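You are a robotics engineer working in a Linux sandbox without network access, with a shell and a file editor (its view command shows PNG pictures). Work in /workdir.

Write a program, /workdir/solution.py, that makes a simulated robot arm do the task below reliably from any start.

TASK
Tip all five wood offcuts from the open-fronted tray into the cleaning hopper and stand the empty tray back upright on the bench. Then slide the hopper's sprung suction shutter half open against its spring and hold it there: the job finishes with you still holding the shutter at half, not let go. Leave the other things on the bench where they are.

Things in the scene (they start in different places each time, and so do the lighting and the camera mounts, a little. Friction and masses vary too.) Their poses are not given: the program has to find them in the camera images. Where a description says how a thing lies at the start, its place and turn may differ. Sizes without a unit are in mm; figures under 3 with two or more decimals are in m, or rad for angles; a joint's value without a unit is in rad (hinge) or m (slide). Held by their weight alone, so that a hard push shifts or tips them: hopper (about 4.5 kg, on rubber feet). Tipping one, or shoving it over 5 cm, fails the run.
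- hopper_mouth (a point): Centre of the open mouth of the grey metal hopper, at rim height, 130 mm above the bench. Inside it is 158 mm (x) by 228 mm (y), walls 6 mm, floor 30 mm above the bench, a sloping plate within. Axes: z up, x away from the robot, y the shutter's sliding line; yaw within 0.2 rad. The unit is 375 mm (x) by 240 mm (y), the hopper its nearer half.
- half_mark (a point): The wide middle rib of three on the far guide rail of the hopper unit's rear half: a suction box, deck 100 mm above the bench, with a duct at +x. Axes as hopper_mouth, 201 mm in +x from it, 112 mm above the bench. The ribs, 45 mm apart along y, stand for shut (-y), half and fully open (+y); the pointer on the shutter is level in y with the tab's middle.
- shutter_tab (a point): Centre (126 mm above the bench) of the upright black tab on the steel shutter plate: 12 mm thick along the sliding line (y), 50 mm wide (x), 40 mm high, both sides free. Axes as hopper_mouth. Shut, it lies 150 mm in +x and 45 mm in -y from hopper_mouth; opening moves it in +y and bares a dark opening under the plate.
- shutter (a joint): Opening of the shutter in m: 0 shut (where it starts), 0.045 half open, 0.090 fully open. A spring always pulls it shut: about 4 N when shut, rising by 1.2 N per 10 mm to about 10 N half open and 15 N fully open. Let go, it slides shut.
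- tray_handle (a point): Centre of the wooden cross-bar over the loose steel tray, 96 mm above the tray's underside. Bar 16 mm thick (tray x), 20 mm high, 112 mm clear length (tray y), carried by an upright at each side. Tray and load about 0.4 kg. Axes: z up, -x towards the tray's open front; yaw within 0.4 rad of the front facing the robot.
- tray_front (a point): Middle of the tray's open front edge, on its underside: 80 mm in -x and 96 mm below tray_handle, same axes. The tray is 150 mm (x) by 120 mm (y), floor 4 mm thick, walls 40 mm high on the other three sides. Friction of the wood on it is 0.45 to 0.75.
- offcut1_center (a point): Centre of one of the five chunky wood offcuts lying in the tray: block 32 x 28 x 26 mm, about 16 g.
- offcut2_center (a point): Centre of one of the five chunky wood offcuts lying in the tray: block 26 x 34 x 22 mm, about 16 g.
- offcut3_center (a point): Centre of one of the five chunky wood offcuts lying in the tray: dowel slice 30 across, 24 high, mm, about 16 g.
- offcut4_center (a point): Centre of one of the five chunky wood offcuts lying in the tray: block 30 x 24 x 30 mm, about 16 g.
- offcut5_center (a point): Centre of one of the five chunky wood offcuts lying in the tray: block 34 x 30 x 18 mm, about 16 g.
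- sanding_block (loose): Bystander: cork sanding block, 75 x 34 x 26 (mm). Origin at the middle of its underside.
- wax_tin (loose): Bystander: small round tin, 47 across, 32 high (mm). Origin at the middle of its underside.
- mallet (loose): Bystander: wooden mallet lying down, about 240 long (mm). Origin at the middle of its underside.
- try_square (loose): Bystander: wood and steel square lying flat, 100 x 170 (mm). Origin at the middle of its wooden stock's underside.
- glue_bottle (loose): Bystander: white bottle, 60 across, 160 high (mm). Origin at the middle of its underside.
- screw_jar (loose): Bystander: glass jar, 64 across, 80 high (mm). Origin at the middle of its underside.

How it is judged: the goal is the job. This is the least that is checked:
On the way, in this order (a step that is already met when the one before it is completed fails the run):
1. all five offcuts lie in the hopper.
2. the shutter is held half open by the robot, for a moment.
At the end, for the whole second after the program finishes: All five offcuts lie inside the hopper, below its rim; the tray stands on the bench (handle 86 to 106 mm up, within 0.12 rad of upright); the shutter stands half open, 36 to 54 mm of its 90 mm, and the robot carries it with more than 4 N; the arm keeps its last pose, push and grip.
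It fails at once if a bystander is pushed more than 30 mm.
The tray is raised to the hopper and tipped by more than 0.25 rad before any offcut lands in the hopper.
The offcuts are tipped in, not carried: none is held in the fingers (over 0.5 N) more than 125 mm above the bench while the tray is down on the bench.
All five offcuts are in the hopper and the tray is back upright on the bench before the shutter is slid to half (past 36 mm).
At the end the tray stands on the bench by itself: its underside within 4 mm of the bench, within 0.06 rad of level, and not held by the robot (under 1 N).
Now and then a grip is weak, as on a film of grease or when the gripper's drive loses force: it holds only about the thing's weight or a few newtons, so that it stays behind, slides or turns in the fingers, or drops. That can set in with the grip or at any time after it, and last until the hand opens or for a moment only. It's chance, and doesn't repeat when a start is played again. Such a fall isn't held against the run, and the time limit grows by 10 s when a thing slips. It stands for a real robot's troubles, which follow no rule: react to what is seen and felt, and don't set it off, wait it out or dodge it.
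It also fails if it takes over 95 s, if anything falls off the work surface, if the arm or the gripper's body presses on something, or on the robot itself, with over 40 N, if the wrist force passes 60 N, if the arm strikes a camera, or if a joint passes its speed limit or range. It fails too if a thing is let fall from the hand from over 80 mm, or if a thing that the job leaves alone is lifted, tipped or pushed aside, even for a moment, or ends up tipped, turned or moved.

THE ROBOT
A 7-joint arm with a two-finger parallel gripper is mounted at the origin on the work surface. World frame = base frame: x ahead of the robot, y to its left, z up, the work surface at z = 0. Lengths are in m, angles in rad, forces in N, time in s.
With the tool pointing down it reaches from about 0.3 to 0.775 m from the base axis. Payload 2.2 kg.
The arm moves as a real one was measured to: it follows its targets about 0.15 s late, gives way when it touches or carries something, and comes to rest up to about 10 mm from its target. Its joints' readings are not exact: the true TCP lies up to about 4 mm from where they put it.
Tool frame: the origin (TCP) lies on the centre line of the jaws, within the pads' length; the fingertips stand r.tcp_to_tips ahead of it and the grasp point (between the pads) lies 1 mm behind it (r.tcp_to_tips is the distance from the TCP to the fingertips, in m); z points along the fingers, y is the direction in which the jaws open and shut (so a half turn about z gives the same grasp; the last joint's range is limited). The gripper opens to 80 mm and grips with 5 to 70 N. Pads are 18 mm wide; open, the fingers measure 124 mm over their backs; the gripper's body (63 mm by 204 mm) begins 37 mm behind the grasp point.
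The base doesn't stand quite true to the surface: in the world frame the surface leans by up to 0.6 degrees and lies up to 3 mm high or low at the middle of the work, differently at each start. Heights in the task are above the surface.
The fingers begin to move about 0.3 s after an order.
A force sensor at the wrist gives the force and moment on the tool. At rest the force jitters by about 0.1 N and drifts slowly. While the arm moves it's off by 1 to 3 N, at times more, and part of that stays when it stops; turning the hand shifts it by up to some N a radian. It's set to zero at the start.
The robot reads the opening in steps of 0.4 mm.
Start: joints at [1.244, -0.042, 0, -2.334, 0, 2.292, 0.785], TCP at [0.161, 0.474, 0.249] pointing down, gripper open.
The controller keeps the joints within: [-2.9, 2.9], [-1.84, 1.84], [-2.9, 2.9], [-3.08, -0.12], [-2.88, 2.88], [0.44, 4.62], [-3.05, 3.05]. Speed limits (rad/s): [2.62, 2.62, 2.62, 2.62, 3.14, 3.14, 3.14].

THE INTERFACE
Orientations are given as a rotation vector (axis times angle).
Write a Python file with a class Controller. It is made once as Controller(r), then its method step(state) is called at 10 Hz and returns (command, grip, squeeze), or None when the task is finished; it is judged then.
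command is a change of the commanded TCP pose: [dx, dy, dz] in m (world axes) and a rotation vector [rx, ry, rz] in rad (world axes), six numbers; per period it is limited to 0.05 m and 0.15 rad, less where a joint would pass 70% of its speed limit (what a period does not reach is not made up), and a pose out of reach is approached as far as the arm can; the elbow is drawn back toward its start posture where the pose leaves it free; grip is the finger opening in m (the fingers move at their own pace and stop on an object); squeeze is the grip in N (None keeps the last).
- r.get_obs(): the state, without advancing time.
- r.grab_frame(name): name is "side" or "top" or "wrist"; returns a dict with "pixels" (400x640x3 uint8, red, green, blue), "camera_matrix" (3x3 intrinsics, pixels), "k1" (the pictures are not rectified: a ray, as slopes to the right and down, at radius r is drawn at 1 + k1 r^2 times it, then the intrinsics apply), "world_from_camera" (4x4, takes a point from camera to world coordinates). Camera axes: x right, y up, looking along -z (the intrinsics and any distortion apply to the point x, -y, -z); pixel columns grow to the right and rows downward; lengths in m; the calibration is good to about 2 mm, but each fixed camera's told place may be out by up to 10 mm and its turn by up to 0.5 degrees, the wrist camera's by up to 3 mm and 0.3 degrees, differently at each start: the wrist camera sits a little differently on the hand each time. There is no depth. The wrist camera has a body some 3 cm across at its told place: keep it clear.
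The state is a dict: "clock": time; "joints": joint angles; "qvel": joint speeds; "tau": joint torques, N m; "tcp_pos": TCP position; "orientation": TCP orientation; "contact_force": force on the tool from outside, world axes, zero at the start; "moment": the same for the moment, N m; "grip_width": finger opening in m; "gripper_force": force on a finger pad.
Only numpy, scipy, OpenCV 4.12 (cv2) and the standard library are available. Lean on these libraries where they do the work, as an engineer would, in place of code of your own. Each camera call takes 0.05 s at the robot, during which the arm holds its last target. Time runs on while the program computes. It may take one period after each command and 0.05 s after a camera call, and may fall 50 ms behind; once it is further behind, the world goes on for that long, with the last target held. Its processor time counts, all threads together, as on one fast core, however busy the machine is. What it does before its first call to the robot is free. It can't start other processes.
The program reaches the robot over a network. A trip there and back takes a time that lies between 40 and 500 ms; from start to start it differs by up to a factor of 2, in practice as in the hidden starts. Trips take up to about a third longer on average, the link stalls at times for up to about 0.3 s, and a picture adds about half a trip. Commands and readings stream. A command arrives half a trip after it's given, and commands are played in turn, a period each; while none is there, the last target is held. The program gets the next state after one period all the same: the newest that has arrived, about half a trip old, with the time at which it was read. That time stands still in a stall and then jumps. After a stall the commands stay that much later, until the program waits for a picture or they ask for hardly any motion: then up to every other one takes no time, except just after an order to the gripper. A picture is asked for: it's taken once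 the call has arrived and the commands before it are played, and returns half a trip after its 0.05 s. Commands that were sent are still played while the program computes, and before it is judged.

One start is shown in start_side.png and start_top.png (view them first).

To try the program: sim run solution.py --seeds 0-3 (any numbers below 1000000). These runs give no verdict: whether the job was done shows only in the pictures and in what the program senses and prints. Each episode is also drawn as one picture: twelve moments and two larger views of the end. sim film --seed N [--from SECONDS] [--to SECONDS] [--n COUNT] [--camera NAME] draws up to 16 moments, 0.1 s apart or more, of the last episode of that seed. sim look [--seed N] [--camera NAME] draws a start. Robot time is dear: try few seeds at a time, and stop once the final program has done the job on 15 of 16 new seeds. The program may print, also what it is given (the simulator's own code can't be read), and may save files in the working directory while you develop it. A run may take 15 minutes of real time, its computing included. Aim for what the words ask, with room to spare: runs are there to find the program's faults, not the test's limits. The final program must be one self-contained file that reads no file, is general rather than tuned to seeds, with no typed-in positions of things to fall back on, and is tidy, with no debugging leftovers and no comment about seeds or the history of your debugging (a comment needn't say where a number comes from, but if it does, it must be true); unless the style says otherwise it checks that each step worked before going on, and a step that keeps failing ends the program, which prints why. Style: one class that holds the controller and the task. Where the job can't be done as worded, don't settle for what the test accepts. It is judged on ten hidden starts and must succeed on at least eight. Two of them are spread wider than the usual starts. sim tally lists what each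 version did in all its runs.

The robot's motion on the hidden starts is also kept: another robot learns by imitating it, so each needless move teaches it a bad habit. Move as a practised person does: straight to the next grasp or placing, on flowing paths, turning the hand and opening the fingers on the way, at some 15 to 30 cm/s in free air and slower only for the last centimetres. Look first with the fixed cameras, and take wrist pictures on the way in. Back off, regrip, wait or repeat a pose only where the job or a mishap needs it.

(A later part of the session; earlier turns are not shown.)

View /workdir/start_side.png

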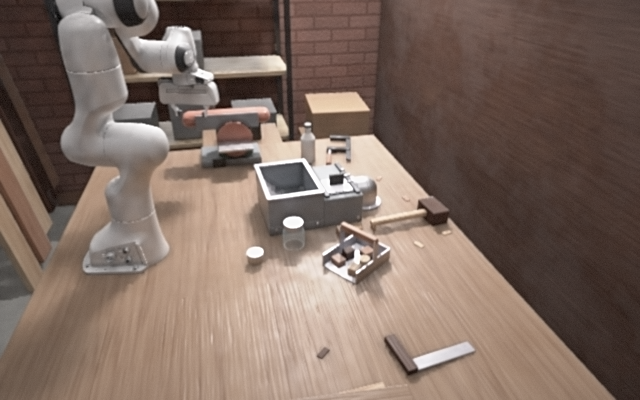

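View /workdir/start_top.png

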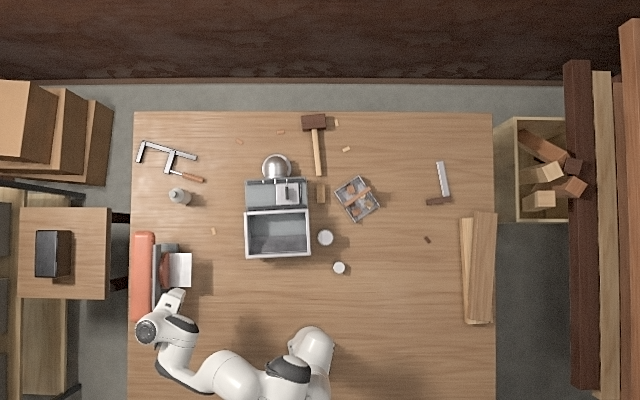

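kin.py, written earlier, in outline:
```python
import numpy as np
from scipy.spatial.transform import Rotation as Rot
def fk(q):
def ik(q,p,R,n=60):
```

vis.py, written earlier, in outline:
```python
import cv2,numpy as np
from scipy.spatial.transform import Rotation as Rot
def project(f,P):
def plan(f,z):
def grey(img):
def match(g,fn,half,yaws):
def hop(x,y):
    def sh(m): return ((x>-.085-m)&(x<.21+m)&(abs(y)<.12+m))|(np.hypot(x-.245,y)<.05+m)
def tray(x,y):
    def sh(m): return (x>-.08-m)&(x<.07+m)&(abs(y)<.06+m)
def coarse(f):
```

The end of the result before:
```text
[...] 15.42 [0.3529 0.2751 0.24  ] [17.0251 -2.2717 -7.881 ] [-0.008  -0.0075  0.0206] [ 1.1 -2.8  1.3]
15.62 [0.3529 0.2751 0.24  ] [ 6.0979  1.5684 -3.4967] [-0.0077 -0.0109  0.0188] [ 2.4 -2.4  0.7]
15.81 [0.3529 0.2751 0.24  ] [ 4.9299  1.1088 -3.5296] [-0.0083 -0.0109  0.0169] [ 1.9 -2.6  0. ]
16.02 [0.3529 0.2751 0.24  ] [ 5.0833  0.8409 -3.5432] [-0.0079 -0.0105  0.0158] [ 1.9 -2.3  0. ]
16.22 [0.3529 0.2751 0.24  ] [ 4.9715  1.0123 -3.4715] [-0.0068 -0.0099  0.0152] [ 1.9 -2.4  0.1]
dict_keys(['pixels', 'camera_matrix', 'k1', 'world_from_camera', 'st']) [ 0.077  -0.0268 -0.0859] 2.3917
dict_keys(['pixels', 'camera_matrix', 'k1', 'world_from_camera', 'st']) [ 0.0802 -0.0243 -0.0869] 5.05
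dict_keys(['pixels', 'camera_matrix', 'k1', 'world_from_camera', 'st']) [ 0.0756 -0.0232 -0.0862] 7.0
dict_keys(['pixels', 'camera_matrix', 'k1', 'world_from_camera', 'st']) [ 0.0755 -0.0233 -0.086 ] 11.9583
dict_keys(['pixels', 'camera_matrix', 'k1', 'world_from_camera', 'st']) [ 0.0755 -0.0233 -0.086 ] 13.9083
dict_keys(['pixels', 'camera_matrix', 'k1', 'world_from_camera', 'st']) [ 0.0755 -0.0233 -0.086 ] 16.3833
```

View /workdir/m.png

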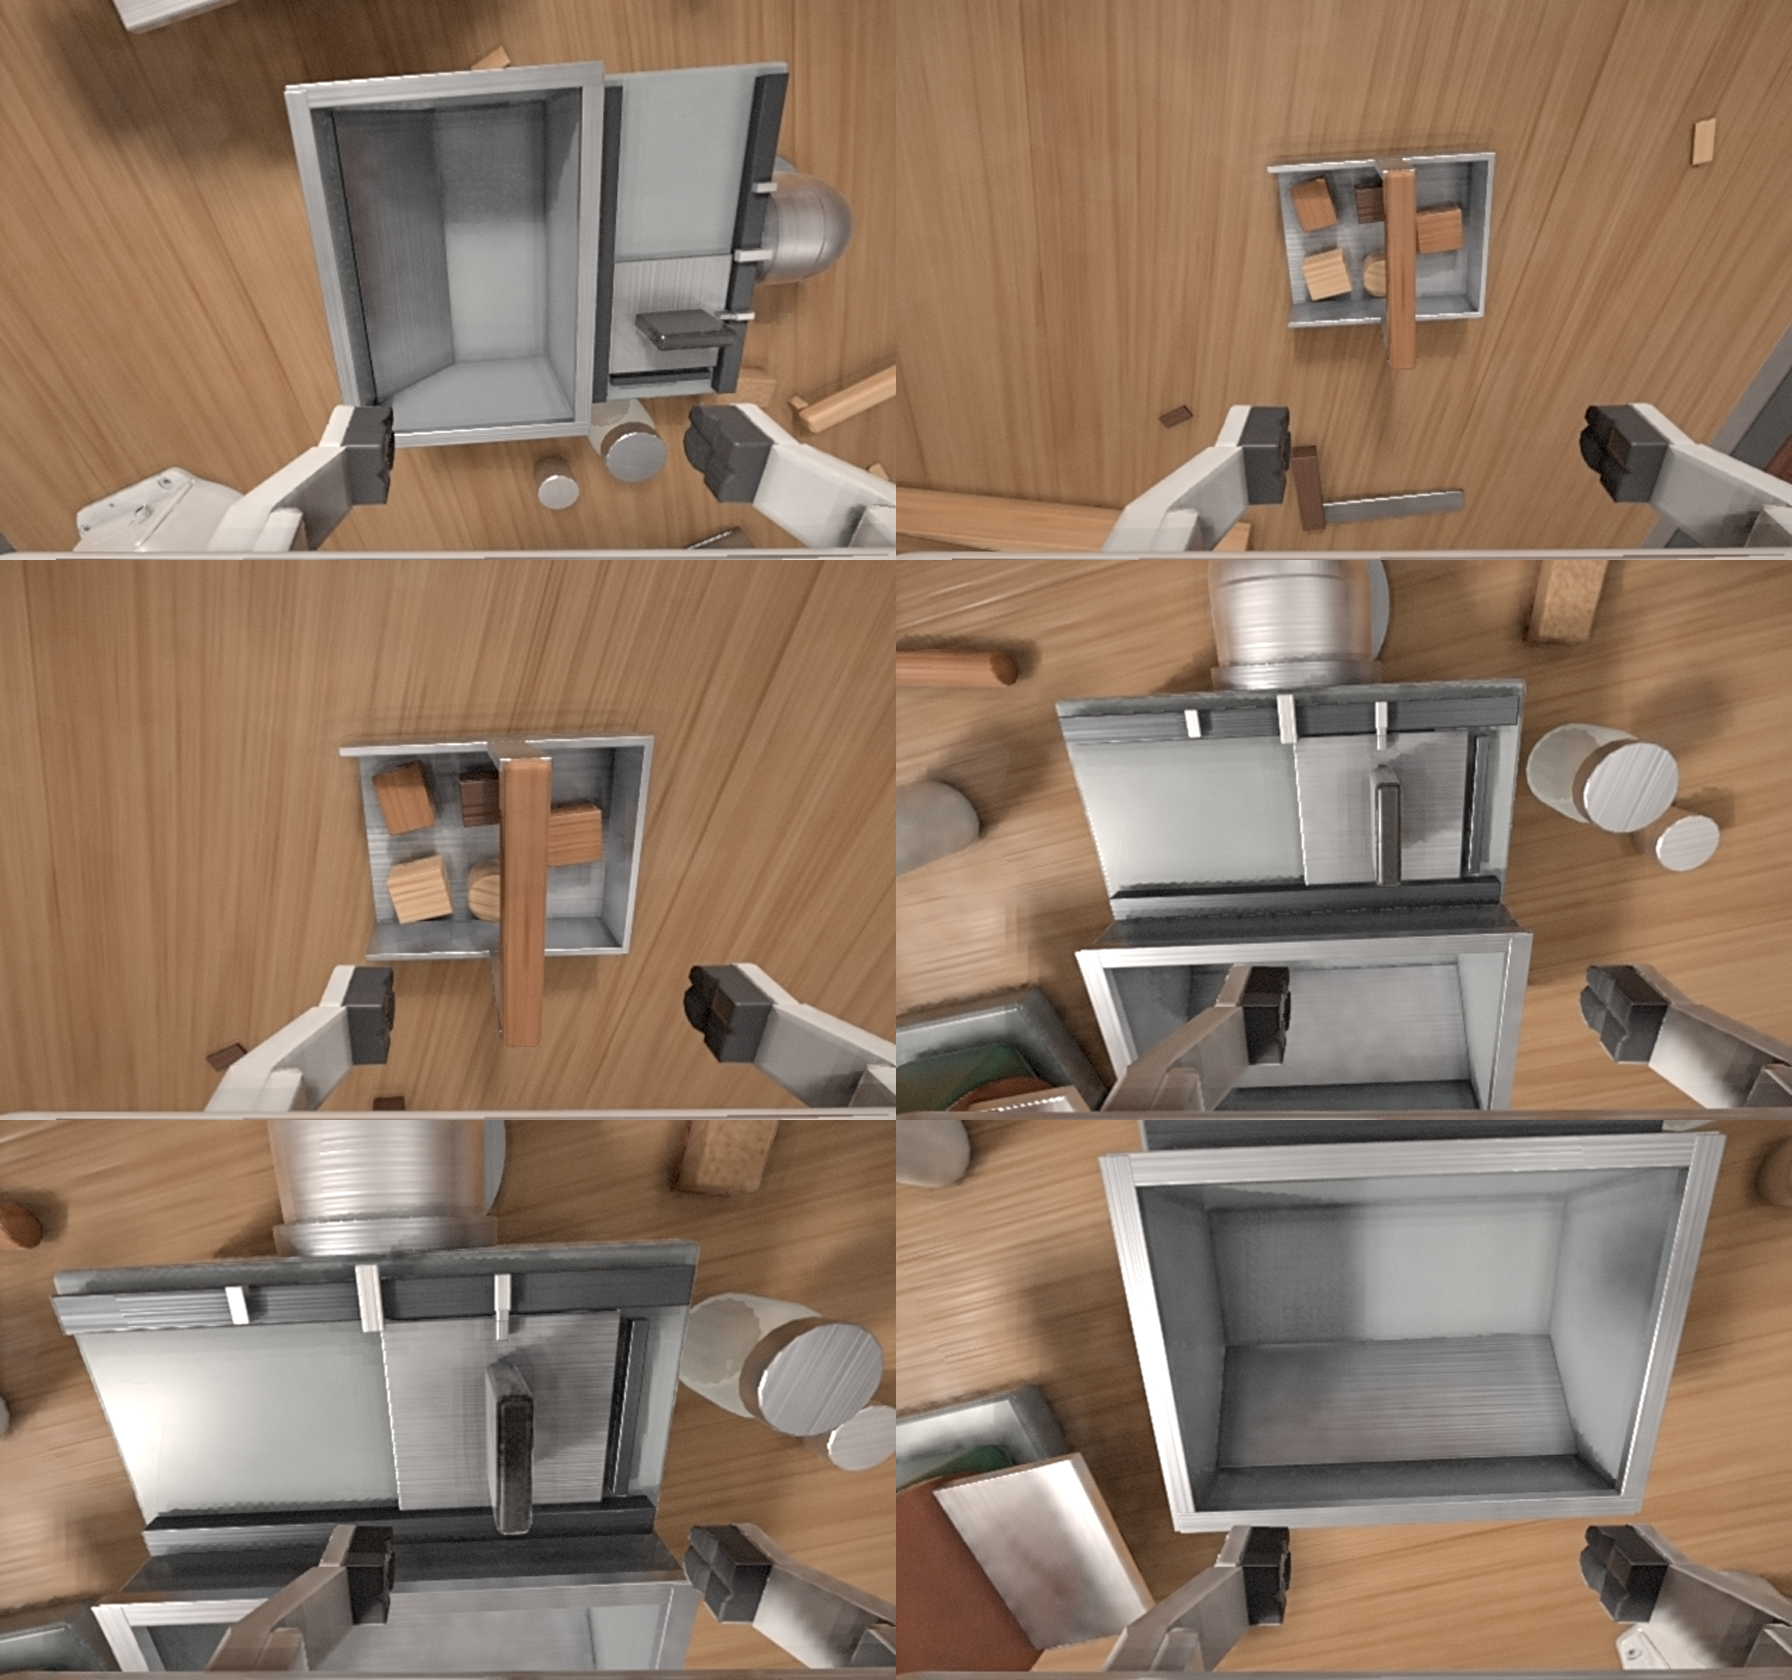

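```bash
cd /workdir; cp data/ex.pkl data/ex0.pkl; cat > k2.py <<'E'
from kin import *
import pickle
np.set_printoptions(precision=2,suppress=True,linewidth=200)
log=pickle.load(open('data/ex0.pkl','rb'))[0]
for i in (0,20,40,60,110,150):
    st=log[i][0];print(st['joints'],ik(st['joints'],st['tcp_pos'],Rot.from_rotvec(st['orientation']).as_matrix(),200))
for dl in (.6,.9,1.2,1.57):
  print(dl)
  for hx,hy,yaw in [(.35,.15,.2),(.35,.15,-.2),(.35,-.14,.2),(.35,-.14,-.2),(.37,-.36,.2),(.37,-.36,-.2),(.37,.3,-.2),(.49,.27,-.2),(.5,-.3,.2)]:
        sg=np.sign(hy);ps=yaw-sg*dl
        q=ik(q0,np.array([.55,-sg*.25,.27]),trayR(0,0)@G,100)
        Q=[]
        for t in np.linspace(0,.95,8):
            R=trayR(ps,t);p=np.array([hx+.01,hy-sg*.03,.15])+R@[.08,0,.096]
            q=ik(q,p,R@G,60 if t==0 else 10);Q.append(q)
        print(hx,hy,yaw,Q[0],q,np.abs(np.diff(Q,axis=0)).max().round(2),fk(q)[1][5][:3,3])
E
python3 k2.py
cat > geo.py <<'E'
from vis import *
import pickle
log,fr,h,t=pickle.load(open('data/ex0.pkl','rb'))
def ray(f,uv):
    K=f['camera_matrix'];s=(np.array(uv)-K[:2,2])/K[0,0];s=s/(1+f['k1']*s@s)
    T=f['world_from_camera'];return T[:3,3],T[:3,:3]@[s[0],-s[1],-1]
def px(k,u,v): return fr[k+1],((u-896*(k%2)+.5)/1.4-.5,(v-560*(k//2)+.5)/1.4-.5)
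def tri(*a):
    A=0;b=0
    for x in a:
        o,d=ray(*px(*x));d/=np.linalg.norm(d);M=np.eye(3)-np.outer(d,d);A=A+M;b=b+M@o
    return np.linalg.solve(A,b)
def at(z,*x):
    o,d=ray(*px(*x));return o+d*(z-o[2])/d[2]
np.set_printoptions(precision=4,suppress=True)
def loc(p,P): return Rot.from_rotvec([0,0,-p[2]]).apply(P-[p[0],p[1],0])
C=np.array([at(.13,0,*u) for u in ((286,86),(603,62),(589,435))]);print(C)
c=(C[0]+C[2])/2;d=C[1]-C[2];H=(c[0],c[1],np.arctan2(d[1],d[0])-np.pi/2);print(H,h,loc(H,C))
print('inner',[loc(H,at(.13,0,*u)) for u in ((310,107),(584,86),(575,421))])
print('rimcorner',loc(H,tri((0,603,62),(3,1076,952),(4,92,1607),(5,1099,1157))),loc(H,tri((0,589,435),(3,1532,933),(5,1725,1134))))
print('deck corner',loc(H,tri((0,788,62),(3,1057,703),(4,55,1272))),loc(H,tri((3,1525,680),(4,698,1241),(0,742,392))))
print('rib mid',loc(H,tri((0,752,256),(3,1286,719),(4,369,1298))))
print('tab top',loc(H,tri((0,697,342),(3,1389,833),(4,515,1464))))
for n,z,k,U in (('rail far',.11,4,((53,1298),(65,1334),(694,1265),(686,1305))),('rail near',.11,4,((150,1514),(143,1535),(648,1497),(655,1520))),('plate',.106,4,((381,1320),(400,1510),(618,1311),(600,1500))),('tab',.146,4,((499,1394),(533,1394),(497,1533),(529,1533))),('rib',.113,4,((357,1266),(378,1266),(364,1331),(382,1331),(227,1288),(248,1323)))):
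    print(n,[loc(H,at(z,k,*u)) for u in U])
P=np.array([tri(*u) for u in (((1,1269,167),(2,340,748)),((1,1495,153),(2,653,736)),((1,1483,317),(2,630,952)),((1,1288,327),(2,366,960)),((1,1391,170),(2,508,759)),((1,1415,170),(2,550,758)),((1,1414,368),(2,540,1047)))])
print(P, t)
d=P[1]-P[0];print(loc((*P[1][:2],np.arctan2(d[1],d[0])),P))
cv2.imwrite('m.png',np.hstack([cv2.resize(fr[3]['pixels'][100:360,220:480,::-1],None,fx=3.5,fy=3.5,interpolation=cv2.INTER_CUBIC),cv2.resize(fr[0]['pixels'][100:360,170:430,::-1],None,fx=3.5,fy=3.5,interpolation=cv2.INTER_CUBIC)]))
E
python3 geo.py
```

View /workdir/m.png

```text
[ 1.24 -0.04  0.   -2.34 -0.    2.29  0.79] [ 1.24 -0.04  0.   -2.34 -0.    2.29  0.79]
[ 0.89 -0.17 -0.28 -2.34 -0.04  2.2   0.12] [ 0.98 -0.17 -0.37 -2.34 -0.06  2.2   0.13]
[ 0.26  0.1  -0.54 -2.16  0.06  2.24 -1.2 ] [ 0.35  0.1  -0.63 -2.16  0.07  2.25 -1.21]
[-0.19  0.45 -0.24 -1.91  0.15  2.32 -1.52] [-0.18  0.46 -0.25 -1.91  0.16  2.32 -1.52]
[ 0.25  0.1   0.1  -2.18  0.01  2.27  1.36] [ 0.81  0.11 -0.47 -2.18  0.08  2.27  1.31]
[ 0.52 -0.16  0.14 -2.51  0.01  2.35  1.66] [ 0.86 -0.16 -0.2  -2.51 -0.06  2.35  1.72]
0.6
0.35 0.15 0.2 [ 0.77 -0.24 -0.57 -2.52 -0.17  2.31 -0.05] [ 0.58 -0.67  0.03 -3.   -1.37  2.38  1.28] 0.21 [0.17 0.12 0.43]
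0.35 0.15 -0.2 [ 0.68 -0.31 -0.54 -2.59 -0.21  2.31  0.32] [ 0.71 -0.42  0.08 -2.79 -1.07  2.01  1.47] 0.18 [0.19 0.19 0.44]
0.35 -0.14 0.2 [ 0.85 -0.47 -0.98 -2.57 -0.49  2.23 -1.34] [ 0.44 -1.39 -1.46 -2.87 -0.63  2.4  -1.82] 0.16 [ 0.15 -0.22  0.36]
0.35 -0.14 -0.2 [ 0.78 -0.35 -0.95 -2.52 -0.37  2.27 -1.08] [ 0.27 -1.19 -1.42 -3.09 -0.87  2.84 -1.41] 0.16 [ 0.12 -0.16  0.34]
0.37 -0.36 0.2 [ 0.33  0.   -0.89 -2.29  0.01  2.29 -2.15] [ 0.69 -1.44 -1.53 -2.23 -0.55  2.04 -2.05] 0.43 [ 0.17 -0.43  0.37]
0.37 -0.36 -0.2 [ 0.13  0.11 -0.72 -2.19  0.09  2.27 -1.84] [ 0.51 -1.3  -1.55 -2.51 -0.62  2.5  -1.78] 0.33 [ 0.14 -0.35  0.35]
0.37 0.3 -0.2 [ 0.84 -0.08 -0.39 -2.39 -0.04  2.31  0.5 ] [ 1.06 -0.02 -0.05 -2.36 -0.96  1.84  1.55] 0.19 [0.22 0.35 0.44]
0.49 0.27 -0.2 [ 0.68  0.21 -0.38 -2.03  0.1   2.23  0.26] [ 1.06  0.12 -0.31 -2.21 -1.07  2.01  1.42] 0.2 [0.33 0.31 0.44]
0.5 -0.3 0.2 [ 0.02  0.27 -0.4  -1.95  0.13  2.2  -2.03] [-0.2   0.23 -0.64 -2.09  1.17  1.85 -3.03] 0.17 [ 0.34 -0.34  0.44]
0.9
0.35 0.15 0.2 [ 0.71 -0.29 -0.55 -2.57 -0.2   2.31  0.23] [ 0.68 -0.49  0.08 -2.85 -1.14  2.1   1.42] 0.18 [0.18 0.18 0.44]
0.35 0.15 -0.2 [ 0.6  -0.37 -0.49 -2.65 -0.23  2.3   0.61] [ 0.79 -0.24  0.02 -2.6  -0.91  1.8   1.6 ] 0.17 [0.23 0.24 0.45]
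0.35 -0.14 0.2 [ 0.87 -0.58 -0.98 -2.63 -0.59  2.19 -1.54] [ 0.62 -1.45 -1.46 -2.68 -0.55  2.11 -2.01] 0.15 [ 0.19 -0.27  0.37]
0.35 -0.14 -0.2 [ 0.83 -0.43 -0.97 -2.56 -0.46  2.25 -1.27] [ 0.39 -1.36 -1.45 -2.93 -0.67  2.5  -1.74] 0.16 [ 0.14 -0.2   0.35]
0.37 -0.36 0.2 [ 0.92 -0.48 -1.43 -2.34 -0.59  2.18 -2.01] [ 0.88 -1.55 -1.48 -1.98 -0.58  1.69 -2.18] 0.23 [ 0.21 -0.48  0.38]
0.37 -0.36 -0.2 [ 0.27  0.04 -0.83 -2.26  0.04  2.29 -2.07] [ 0.64 -1.4  -1.53 -2.3  -0.55  2.15 -2.  ] 0.4 [ 0.16 -0.41  0.37]
0.37 0.3 -0.2 [ 0.81 -0.16 -0.37 -2.46 -0.08  2.32  0.82] [ 1.13  0.13 -0.14 -2.16 -0.77  1.66  1.63] 0.18 [0.25 0.39 0.45]
0.49 0.27 -0.2 [ 0.72  0.15 -0.43 -2.12  0.08  2.25  0.56] [ 1.14  0.28 -0.39 -2.   -0.83  1.81  1.46] 0.19 [0.36 0.36 0.44]
0.5 -0.3 0.2 [ 0.08  0.21 -0.45 -2.05  0.11  2.23 -2.31] [-0.42  0.37 -0.45 -1.86  1.    1.6  -3.12] 0.16 [ 0.38 -0.39  0.44]
1.2
0.35 0.15 0.2 [ 0.63 -0.35 -0.51 -2.63 -0.23  2.31  0.52] [ 0.76 -0.3   0.04 -2.66 -0.96  1.87  1.56] 0.17 [0.22 0.23 0.44]
0.35 0.15 -0.2 [ 0.51 -0.45 -0.42 -2.72 -0.23  2.29  0.9 ] [ 0.85 -0.09 -0.08 -2.42 -0.74  1.64  1.71] 0.15 [0.28 0.27 0.45]
0.35 -0.14 0.2 [ 0.87 -0.69 -0.97 -2.69 -0.67  2.13 -1.75] [ 0.82 -1.49 -1.46 -2.48 -0.51  1.84 -2.16] 0.13 [ 0.24 -0.3   0.38]
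0.35 -0.14 -0.2 [ 0.87 -0.54 -0.98 -2.61 -0.56  2.21 -1.47] [ 0.56 -1.43 -1.46 -2.74 -0.57  2.2  -1.95] 0.15 [ 0.17 -0.25  0.37]
0.37 -0.36 0.2 [ 0.87 -0.7  -1.36 -2.39 -0.8   2.06 -2.17] [ 1.08 -1.58 -1.44 -1.74 -0.6   1.37 -2.33] 0.14 [ 0.26 -0.52  0.39]
0.37 -0.36 -0.2 [ 0.63 -0.11 -1.18 -2.34 -0.13  2.3  -2.24] [ 0.81 -1.52 -1.5  -2.07 -0.57  1.8  -2.14] 0.35 [ 0.19 -0.46  0.38]
0.37 0.3 -0.2 [ 0.76 -0.23 -0.31 -2.54 -0.09  2.32  1.14] [ 1.17  0.27 -0.24 -1.96 -0.58  1.49  1.71] 0.15 [0.3  0.42 0.45]
0.49 0.27 -0.2 [ 0.76  0.08 -0.46 -2.21  0.05  2.28  0.89] [ 1.15  0.45 -0.45 -1.76 -0.6   1.61  1.5 ] 0.17 [0.41 0.4  0.44]
0.5 -0.3 0.2 [ 0.17  0.14 -0.53 -2.14  0.09  2.26 -2.6 ] [-0.59  0.52 -0.24 -1.59  0.82  1.4  -3.19] 0.16 [ 0.42 -0.42  0.45]
1.57
0.35 0.15 0.2 [ 0.52 -0.44 -0.42 -2.71 -0.24  2.3   0.87] [ 0.84 -0.1  -0.07 -2.44 -0.76  1.65  1.7 ] 0.16 [0.28 0.27 0.45]
0.35 0.15 -0.2 [ 0.41 -0.54 -0.31 -2.8  -0.2   2.28  1.26] [ 0.89  0.07 -0.21 -2.21 -0.54  1.48  1.84] 0.13 [0.35 0.28 0.46]
0.35 -0.14 0.2 [ 0.85 -0.84 -0.96 -2.76 -0.76  2.04 -2.06] [ 1.08 -1.53 -1.45 -2.24 -0.51  1.52 -2.31] 0.11 [ 0.31 -0.33  0.39]
0.35 -0.14 -0.2 [ 0.87 -0.68 -0.97 -2.68 -0.67  2.14 -1.73] [ 0.8  -1.48 -1.46 -2.5  -0.51  1.87 -2.15] 0.13 [ 0.23 -0.3   0.38]
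0.37 -0.36 0.2 [ 0.77 -0.81 -1.3  -2.46 -0.87  2.   -2.52] [ 1.35 -1.6  -1.38 -1.44 -0.67  1.01 -2.54] 0.18 [ 0.33 -0.54  0.41]
0.37 -0.36 -0.2 [ 0.88 -0.69 -1.37 -2.38 -0.79  2.06 -2.15] [ 1.06 -1.58 -1.44 -1.76 -0.6   1.4  -2.32] 0.14 [ 0.25 -0.51  0.39]
0.37 0.3 -0.2 [ 0.7  -0.3  -0.22 -2.62 -0.09  2.32  1.53] [ 1.15  0.42 -0.33 -1.73 -0.35  1.31  1.82] 0.15 [0.37 0.43 0.45]
0.49 0.27 -0.2 [ 0.77 -0.01 -0.44 -2.3  -0.    2.3   1.31] [ 1.07  0.66 -0.5  -1.43 -0.35  1.33  1.58] 0.16 [0.47 0.42 0.44]
0.5 -0.3 0.2 [ 0.3   0.06 -0.67 -2.24  0.05  2.28 -2.96] [-0.74  0.72  0.01 -1.23  0.55  1.17 -3.28] 0.19 [ 0.49 -0.44  0.45]
[[0.3195 0.4041 0.13  ]
 [0.4974 0.369  0.13  ]
 [0.449  0.1187 0.13  ]]
(np.float64(0.38422030329569423), np.float64(0.2614079387798705), np.float64(-0.19109049758896202)) (0.7409030199050903, 0.382, 0.268, np.float64(-0.24000000000000005)) [[-0.0907  0.1278  0.13  ]
 [ 0.0907  0.1271  0.13  ]
 [ 0.0907 -0.1278  0.13  ]]
inner [array([-0.079 ,  0.1157,  0.13  ]), array([0.0802, 0.1154, 0.13  ]), array([ 0.0798, -0.1142,  0.13  ])]
rimcorner [0.0866 0.1253 0.1415] [ 0.0876 -0.1208  0.1384]
deck corner [0.214  0.1223 0.1057] [ 0.215  -0.1123  0.1131]
rib mid [0.2013 0.0026 0.1194]
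tab top [ 0.1514 -0.0441  0.15  ]
rail far [array([0.2056, 0.1223, 0.11  ]), array([0.192 , 0.1231, 0.11  ]), array([ 0.207, -0.114,  0.11 ]), array([ 0.1928, -0.1135,  0.11  ])]
rail near [array([0.1083, 0.1161, 0.11  ]), array([0.0967, 0.1232, 0.11  ]), array([ 0.108 , -0.1104,  0.11  ]), array([ 0.0953, -0.1153,  0.11  ])]
plate [array([0.1914, 0.0017, 0.106 ]), array([0.1029, 0.0022, 0.106 ]), array([ 0.1909, -0.0899,  0.106 ]), array([ 0.1045, -0.0906,  0.106 ])]
tab [array([ 0.1739, -0.0398,  0.146 ]), array([ 0.1734, -0.0503,  0.146 ]), array([ 0.1208, -0.039 ,  0.146 ]), array([ 0.1203, -0.0504,  0.146 ])]
rib [array([0.212 , 0.0069, 0.113 ]), array([ 0.2116, -0.0005,  0.113 ]), array([0.1888, 0.0072, 0.113 ]), array([0.1885, 0.0005, 0.113 ]), array([0.2065, 0.0548, 0.113 ]), array([0.1936, 0.05  , 0.113 ])]
[[ 0.4853 -0.2172  0.0517]
 [ 0.6289 -0.1792  0.0435]
 [ 0.6587 -0.294   0.047 ]
 [ 0.5149 -0.332   0.048 ]
 [ 0.559  -0.2011  0.0801]
 [ 0.5677 -0.1955  0.1085]
 [ 0.5967 -0.3074  0.1148]] (0.6735050678253174, 0.574, -0.256, np.float64(0.2300000000000011))
[[-0.1485 -0.      0.0517]
 [ 0.      0.      0.0435]
 [-0.0005 -0.1186  0.047 ]
 [-0.1493 -0.1186  0.048 ]
 [-0.0732 -0.0033  0.0801]
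 [-0.0633 -0.0001  0.1085]
 [-0.0639 -0.1157  0.1148]]
```

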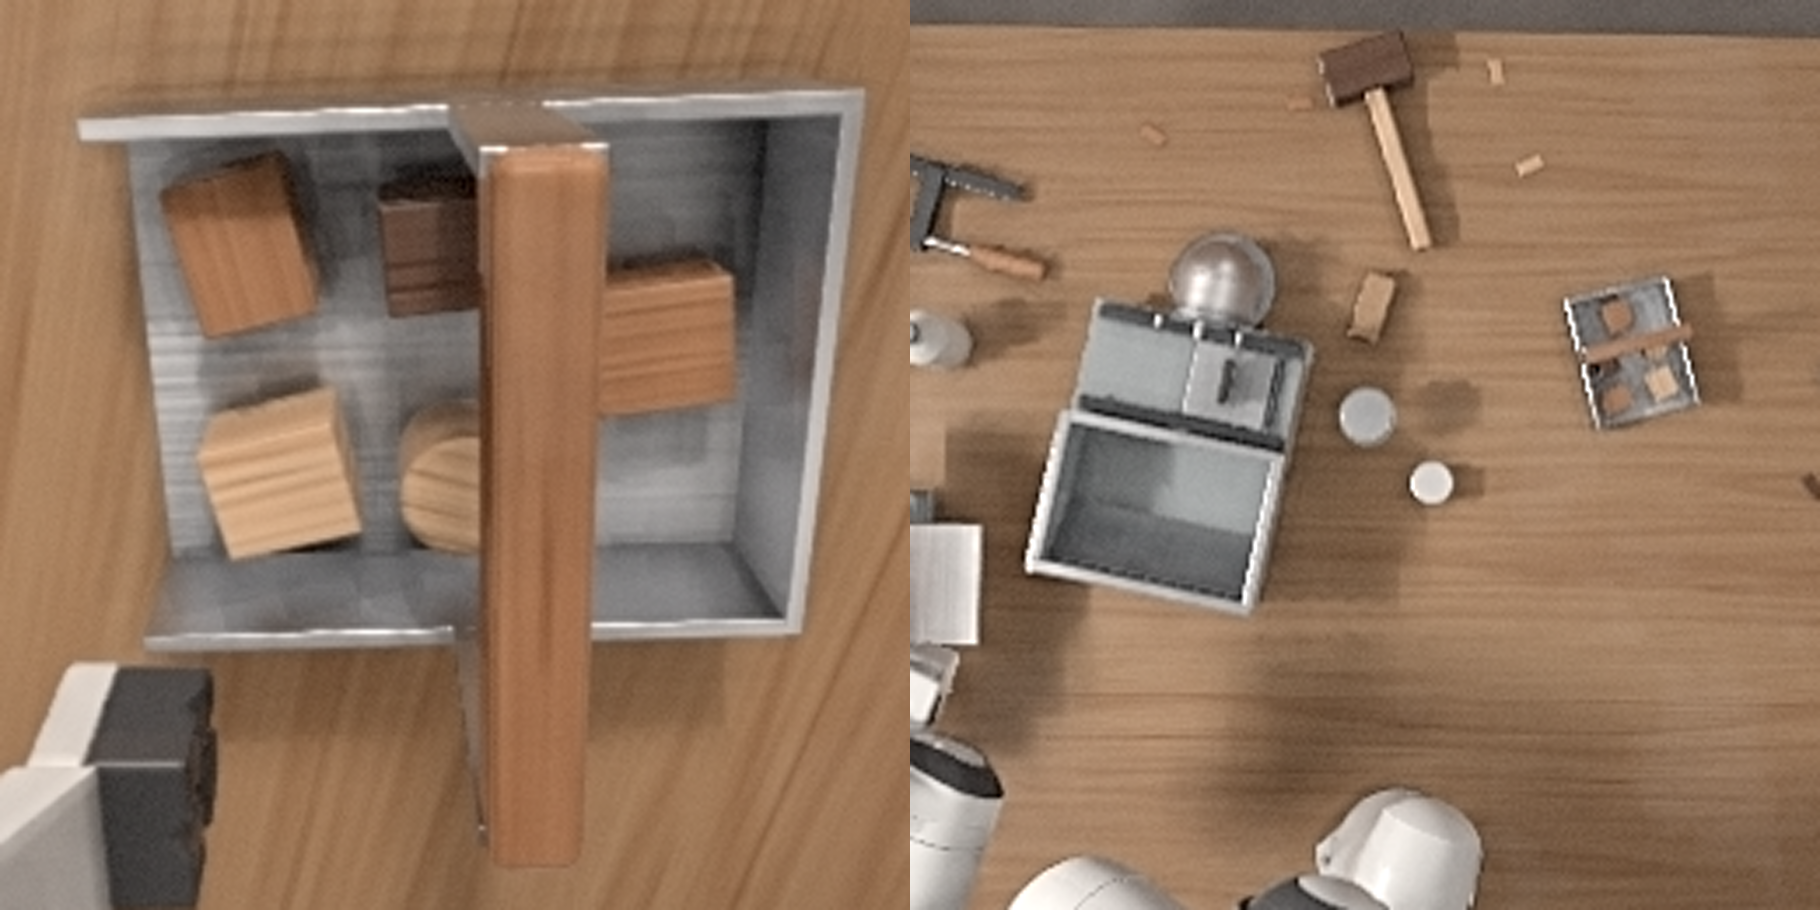

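```bash
cd /workdir; cat > k3.py <<'E'
from kin import *
import pickle
np.set_printoptions(precision=3,suppress=True,linewidth=200)
log=pickle.load(open('data/ex0.pkl','rb'))[0]
def jac(q):
    T,F=fk(q);return np.array([np.r_[np.cross(f[:3,2],T[:3,3]-f[:3,3]),f[:3,2]] for f in F]).T
for i in range(0,len(log)-5,5):
    q=log[i][0]['joints'];q2=log[i+5][0]['joints'];qm=(q+q2)/2
    n=np.linalg.svd(jac(qm))[2][-1];n*=np.sign(n[2])
    print(i,q,'null move',round(n@(q2-q)/5,4),'pull',round(n@(q0-qm),3),'q3',round(-n[2]*qm[2],3))
E
python3 k3.py
```

```text
0 [ 1.244 -0.043  0.    -2.337 -0.     2.292  0.785] null move -0.001 pull 0.002 q3 0.007
5 [ 1.233 -0.044 -0.019 -2.34   0.     2.292  0.767] null move 0.0019 pull -0.001 q3 0.044
10 [ 1.145 -0.115 -0.106 -2.387 -0.006  2.276  0.587] null move 0.0073 pull -0.031 q3 0.114
15 [ 1.007 -0.17  -0.224 -2.393 -0.035  2.24   0.321] null move 0.0124 pull -0.088 q3 0.174
20 [ 0.892 -0.17  -0.284 -2.341 -0.039  2.202  0.118] null move 0.0114 pull -0.144 q3 0.194
25 [ 0.827 -0.156 -0.282 -2.324 -0.039  2.19   0.03 ] null move 0.0193 pull -0.217 q3 0.217
30 [ 0.664 -0.157 -0.349 -2.356 -0.059  2.19  -0.261] null move 0.0173 pull -0.302 q3 0.286
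35 [ 0.477 -0.127 -0.48  -2.348 -0.066  2.227 -0.705] null move 0.0247 pull -0.283 q3 0.359
40 [ 0.258  0.095 -0.537 -2.158  0.055  2.244 -1.197] null move 0.0223 pull -0.044 q3 0.354
45 [ 0.041  0.304 -0.476 -1.938  0.152  2.229 -1.488] null move 0.0238 pull 0.042 q3 0.293
50 [-0.064  0.355 -0.381 -1.887  0.154  2.208 -1.519] null move 0.0194 pull 0.018 q3 0.226
55 [-0.138  0.439 -0.298 -1.905  0.154  2.295 -1.519] null move 0.0132 pull 0.008 q3 0.175
60 [-0.19   0.454 -0.243 -1.906  0.154  2.322 -1.519] null move 0.013 pull -0.054 q3 0.142
65 [-0.234  0.454 -0.196 -1.906  0.133  2.328 -1.519] null move 0.0091 pull -0.163 q3 0.121
70 [-0.257  0.398 -0.173 -1.892  0.104  2.299 -1.507] null move 0.0087 pull -0.324 q3 0.109
75 [-0.281  0.332 -0.149 -1.869  0.079  2.212 -1.49 ] null move 0.0125 pull -0.461 q3 0.088
80 [-0.279  0.313 -0.106 -1.898  0.067  2.207 -1.321] null move 0.0073 pull -0.603 q3 0.063
85 [-0.181  0.218 -0.074 -2.022  0.049  2.21  -0.843] null move 0.005 pull -0.751 q3 0.032
90 [-0.047  0.129 -0.017 -2.144  0.031  2.244 -0.162] null move 0.002 pull -0.82 q3 -0.012
95 [ 0.081  0.094  0.051 -2.192  0.02   2.26   0.528] null move -0.0022 pull -0.827 q3 -0.052
100 [ 0.193  0.093  0.096 -2.192  0.01   2.265  1.098] null move -0.0039 pull -0.812 q3 -0.07
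105 [ 0.249  0.095  0.101 -2.182  0.006  2.265  1.353] null move -0.0008 pull -0.8 q3 -0.07
110 [ 0.253  0.096  0.097 -2.181  0.006  2.265  1.364] null move -0.0039 pull -0.789 q3 -0.064
115 [ 0.267  0.104  0.083 -2.181  0.006  2.268  1.364] null move -0.0034 pull -0.782 q3 -0.054
120 [ 0.279  0.18   0.071 -2.199  0.006  2.354  1.364] null move -0.0027 pull -0.781 q3 -0.045
125 [ 0.289  0.207  0.061 -2.205  0.005  2.391  1.365] null move -0.0026 pull -0.771 q3 -0.038
130 [ 0.299  0.207  0.051 -2.205  0.005  2.391  1.364] null move -0.0046 pull -0.751 q3 -0.036
135 [ 0.34   0.179  0.052 -2.238  0.005  2.391  1.404] null move -0.004 pull -0.703 q3 -0.053
140 [ 0.428 -0.     0.1   -2.396  0.005  2.391  1.532] null move -0.0069 pull -0.587 q3 -0.085
145 [ 0.512 -0.147  0.143 -2.497  0.013  2.354  1.65 ] null move -0.002 pull -0.508 q3 -0.098
```

```bash
cd /workdir; cat > k4.py <<'E'
from kin import *
np.set_printoptions(precision=2,suppress=True,linewidth=200)
def stepik(q,p,R):
    for i in range(3):
        T,F=fk(q)
        e=np.r_[p-T[:3,3],Rot.from_matrix(R@T[:3,:3].T).as_rotvec()]
        J=np.array([np.r_[np.cross(f[:3,2],T[:3,3]-f[:3,3]),f[:3,2]] for f in F]).T
        Ji=J.T@np.linalg.inv(J@J.T+1e-4*np.eye(6))
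        q=q+Ji@e
        if i==0:q=q-(np.eye(7)-Ji@J)[:,2]*q[2]*.065
    return q
def mv(q,p,R,n):
    T=fk(q)[0];w=Rot.from_matrix(R@T[:3,:3].T).as_rotvec();Q=[]
    for u in np.linspace(0,1,n+1)[1:]:
        q=stepik(q,T[:3,3]+u*(p-T[:3,3]),Rot.from_rotvec(w*u).as_matrix()@T[:3,:3]);Q.append(q)
    return Q
lo=np.array([-2.9,-1.84,-2.9,-3.08,-2.88,.44,-3.05]);hi=np.array([2.9,1.84,2.9,-.12,2.88,4.62,3.05])
if __name__=='__main__':
 for hx,hy in [(.35,-.14),(.35,-.25),(.36,-.37),(.42,-.2),(.5,-.15),(.5,-.33),(.35,.14),(.36,.3),(.5,.15),(.5,.3)]:
    sg=np.sign(hy);print(hx,hy)
    qs=mv(q0,np.array([.55,-sg*.25,.1]),trayR(0,0)@G,50)[-1]
    for ps in ((-1.5,-1,0,.3,.6,.9,1.2) if sg<0 else (-1.4,-1.1,-.8,-.5,0)):
        Q=[qs]
        for t in np.linspace(0,.92,5):
            R=trayR(ps,t);p=np.array([hx+.01,hy,.15])+R@[.08,0,.096]
            Q+=mv(Q[-1],p,R@G,25 if t==0 else 5)
        Q+=mv(Q[-1],p,R@G,10);Q=np.array(Q)
        print('  ',ps,Q[-1],'margin',np.minimum(Q-lo,hi-Q).min().round(2),'v',np.abs(np.diff(Q[25:],axis=0)).max().round(2),fk(Q[-1])[1][5][:3,3])
E
python3 k4.py
```

```text
0.35 -0.14
   -1.5 [-0.2  -0.43  0.25 -2.77 -1.01  2.11  1.41] margin 0.3 v 0.06 [0.28 0.02 0.44]
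   -1 [-0.57 -0.73  0.36 -3.02 -1.28  2.76  1.14] margin 0.05 v 0.09 [ 0.19 -0.04  0.42]
   0 [ 0.17 -0.85 -0.77 -3.23  0.22  3.37 -1.68] margin -0.15 v 0.07 [ 0.13 -0.07  0.36]
   0.3 [ 0.12 -0.9  -0.79 -3.09  0.64  2.96 -2.31] margin -0.02 v 0.06 [ 0.15 -0.11  0.4 ]
   0.6 [-0.04 -0.67 -0.7  -2.9   0.82  2.49 -2.71] margin 0.16 v 0.06 [ 0.17 -0.17  0.42]
   0.9 [-0.18 -0.41 -0.62 -2.71  0.82  2.1  -2.96] margin 0.09 v 0.06 [ 0.2  -0.22  0.44]
   1.2 [-0.27 -0.2  -0.53 -2.51  0.75  1.81 -3.15] margin -0.1 v 0.06 [ 0.25 -0.26  0.45]
0.35 -0.25
   -1.5 [-0.45 -0.37  0.13 -2.75 -1.27  2.31  1.35] margin 0.33 v 0.07 [ 0.27 -0.09  0.44]
   -1 [-0.85 -0.49  0.21 -2.82 -1.92  2.92  1.43] margin 0.26 v 0.2 [ 0.21 -0.15  0.44]
   0 [ 0.19 -0.77 -0.9  -2.92  0.97  3.12 -2.52] margin 0.15 v 0.08 [ 0.17 -0.16  0.41]
   0.3 [-0.3  -0.44 -0.57 -2.76  1.12  2.47 -2.85] margin 0.2 v 0.08 [ 0.17 -0.23  0.43]
   0.6 [-0.49 -0.25 -0.48 -2.59  0.99  2.1  -2.99] margin 0.06 v 0.06 [ 0.18 -0.28  0.44]
   0.9 [-0.57 -0.07 -0.42 -2.4   0.86  1.82 -3.13] margin -0.08 v 0.06 [ 0.21 -0.33  0.45]
   1.2 [-0.6   0.08 -0.38 -2.2   0.73  1.61 -3.27] margin -0.23 v 0.06 [ 0.25 -0.37  0.45]
0.36 -0.37
   -1.5 [-0.54 -0.17 -0.09 -2.56 -1.51  2.47  1.32] margin 0.52 v 0.1 [ 0.28 -0.21  0.44]
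   -1 [-0.77 -0.18 -0.08 -2.52 -2.3   2.97  1.61] margin 0.53 v 0.28 [ 0.24 -0.27  0.45]
   0 [-0.71 -0.16 -0.25 -2.54  1.41  2.45 -2.89] margin 0.16 v 0.09 [ 0.2  -0.29  0.44]
   0.3 [-0.82 -0.05 -0.25 -2.4   1.18  2.15 -2.96] margin 0.09 v 0.07 [ 0.19 -0.35  0.44]
   0.6 [-0.89  0.09 -0.23 -2.21  1.    1.88 -3.05] margin -0.0 v 0.06 [ 0.2  -0.41  0.44]
   0.9 [-0.91  0.24 -0.22 -2.    0.84  1.65 -3.16] margin -0.12 v 0.06 [ 0.22 -0.45  0.45]
   1.2 [-0.9   0.38 -0.21 -1.77  0.7   1.43 -3.28] margin -0.24 v 0.06 [ 0.26 -0.49  0.46]
0.42 -0.2
   -1.5 [-0.18 -0.18  0.06 -2.56 -1.18  2.15  1.41] margin 0.52 v 0.07 [ 0.35 -0.04  0.44]
   -1 [-0.43 -0.35  0.08 -2.73 -1.65  2.66  1.33] margin 0.35 v 0.12 [ 0.28 -0.1   0.44]
   0 [ 0.77 -0.88 -1.12 -2.82  1.1   3.53 -2.56] margin 0.26 v 0.24 [ 0.25 -0.11  0.41]
   0.3 [-0.22 -0.34 -0.38 -2.7   1.4   2.57 -2.88] margin 0.17 v 0.1 [ 0.25 -0.18  0.43]
   0.6 [-0.4  -0.21 -0.33 -2.58  1.16  2.22 -2.95] margin 0.1 v 0.07 [ 0.25 -0.23  0.44]
   0.9 [-0.5  -0.06 -0.3  -2.4   0.99  1.94 -3.06] margin -0.01 v 0.06 [ 0.28 -0.28  0.44]
   1.2 [-0.53  0.09 -0.27 -2.2   0.84  1.71 -3.17] margin -0.13 v 0.06 [ 0.32 -0.32  0.45]
0.5 -0.15
   -1.5 [ 0.07  0.03 -0.05 -2.3  -1.09  2.04  1.42] margin 0.78 v 0.07 [0.43 0.01 0.44]
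   -1 [-0.09 -0.15 -0.05 -2.53 -1.51  2.49  1.32] margin 0.55 v 0.1 [ 0.36 -0.05  0.43]
   0 [-0.07 -0.16 -0.17 -2.51  2.15  2.94 -3.11] margin -0.08 v 0.25 [ 0.35 -0.09  0.45]
   0.3 [-0.22 -0.17 -0.15 -2.56  1.64  2.65 -2.9 ] margin 0.15 v 0.12 [ 0.33 -0.13  0.44]
   0.6 [-0.35 -0.1  -0.15 -2.47  1.34  2.34 -2.91] margin 0.14 v 0.08 [ 0.33 -0.18  0.44]
   0.9 [-0.44  0.02 -0.15 -2.32  1.12  2.06 -2.98] margin 0.07 v 0.06 [ 0.35 -0.23  0.44]
   1.2 [-0.49  0.16 -0.13 -2.12  0.94  1.81 -3.07] margin -0.03 v 0.06 [ 0.39 -0.28  0.45]
0.5 -0.33
   -1.5 [-0.12  0.12 -0.26 -2.22 -1.27  2.32  1.28] margin 0.81 v 0.09 [ 0.42 -0.17  0.43]
   -1 [-0.24  0.03 -0.34 -2.32 -1.81  2.81  1.31] margin 0.76 v 0.19 [ 0.36 -0.23  0.43]
   0 [-0.64  0.04  0.   -2.32  1.62  2.65 -2.84] margin 0.21 v 0.12 [ 0.34 -0.25  0.43]
   0.3 [-0.73  0.1  -0.03 -2.24  1.34  2.35 -2.85] margin 0.2 v 0.08 [ 0.32 -0.31  0.43]
   0.6 [-0.79  0.21 -0.04 -2.08  1.12  2.06 -2.91] margin 0.14 v 0.06 [ 0.33 -0.36  0.44]
   0.9 [-0.83  0.35 -0.05 -1.86  0.94  1.8  -2.99] margin 0.06 v 0.05 [ 0.35 -0.41  0.44]
   1.2 [-0.83  0.51 -0.04 -1.59  0.79  1.54 -3.07] margin -0.03 v 0.05 [ 0.39 -0.46  0.45]
0.35 0.14
   -1.4 [ 0.45 -0.08  0.33 -2.39 -0.69  1.66  1.69] margin 0.36 v 0.06 [0.28 0.28 0.45]
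   -1.1 [ 0.42 -0.24  0.39 -2.57 -0.81  1.86  1.55] margin 0.4 v 0.06 [0.23 0.25 0.45]
   -0.8 [ 0.34 -0.43  0.45 -2.76 -0.92  2.14  1.38] margin 0.3 v 0.06 [0.19 0.21 0.44]
   -0.5 [ 0.16 -0.66  0.54 -2.94 -0.99  2.53  1.17] margin 0.13 v 0.07 [0.17 0.15 0.43]
   0 [-0.22 -0.87  0.73 -3.21 -0.47  3.38  0.27] margin -0.14 v 0.08 [0.14 0.06 0.37]
0.36 0.3
   -1.4 [ 0.83  0.3   0.17 -1.89 -0.62  1.43  1.78] margin 0.51 v 0.06 [0.3  0.44 0.46]
   -1.1 [ 0.85  0.16  0.19 -2.1  -0.76  1.61  1.66] margin 0.56 v 0.06 [0.25 0.41 0.45]
   -0.8 [ 0.83  0.02  0.21 -2.3  -0.92  1.82  1.54] margin 0.61 v 0.06 [0.21 0.37 0.45]
   -0.5 [ 0.78 -0.13  0.24 -2.49 -1.08  2.07  1.43] margin 0.59 v 0.07 [0.19 0.32 0.44]
   0 [ 0.53 -0.33  0.29 -2.71 -1.48  2.6   1.32] margin 0.37 v 0.1 [0.2  0.22 0.43]
0.5 0.15
   -1.4 [ 0.59  0.26  0.02 -1.97 -0.81  1.67  1.56] margin 0.82 v 0.06 [0.42 0.3  0.45]
   -1.1 [ 0.58  0.11  0.04 -2.19 -0.99  1.89  1.46] margin 0.85 v 0.06 [0.38 0.26 0.44]
   -0.8 [ 0.52 -0.02  0.05 -2.37 -1.18  2.14  1.38] margin 0.71 v 0.07 [0.34 0.22 0.44]
   -0.5 [ 0.42 -0.13  0.05 -2.51 -1.43  2.43  1.32] margin 0.57 v 0.09 [0.33 0.16 0.44]
   0 [ 0.18 -0.16  0.05 -2.52 -2.14  2.93  1.52] margin 0.56 v 0.24 [0.35 0.08 0.45]
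0.5 0.3
   -1.4 [ 0.84  0.55 -0.04 -1.52 -0.68  1.45  1.56] margin 0.82 v 0.06 [0.42 0.45 0.45]
   -1.1 [ 0.86  0.39 -0.03 -1.79 -0.84  1.69  1.47] margin 0.86 v 0.06 [0.38 0.41 0.44]
   -0.8 [ 0.85  0.24 -0.04 -2.03 -1.01  1.94  1.39] margin 0.89 v 0.06 [0.34 0.37 0.44]
   -0.5 [ 0.81  0.11 -0.04 -2.22 -1.22  2.2   1.32] margin 0.86 v 0.07 [0.33 0.31 0.43]
   0 [ 0.66 -0.01 -0.08 -2.38 -1.69  2.69  1.29] margin 0.7 v 0.14 [0.34 0.22 0.43]
```

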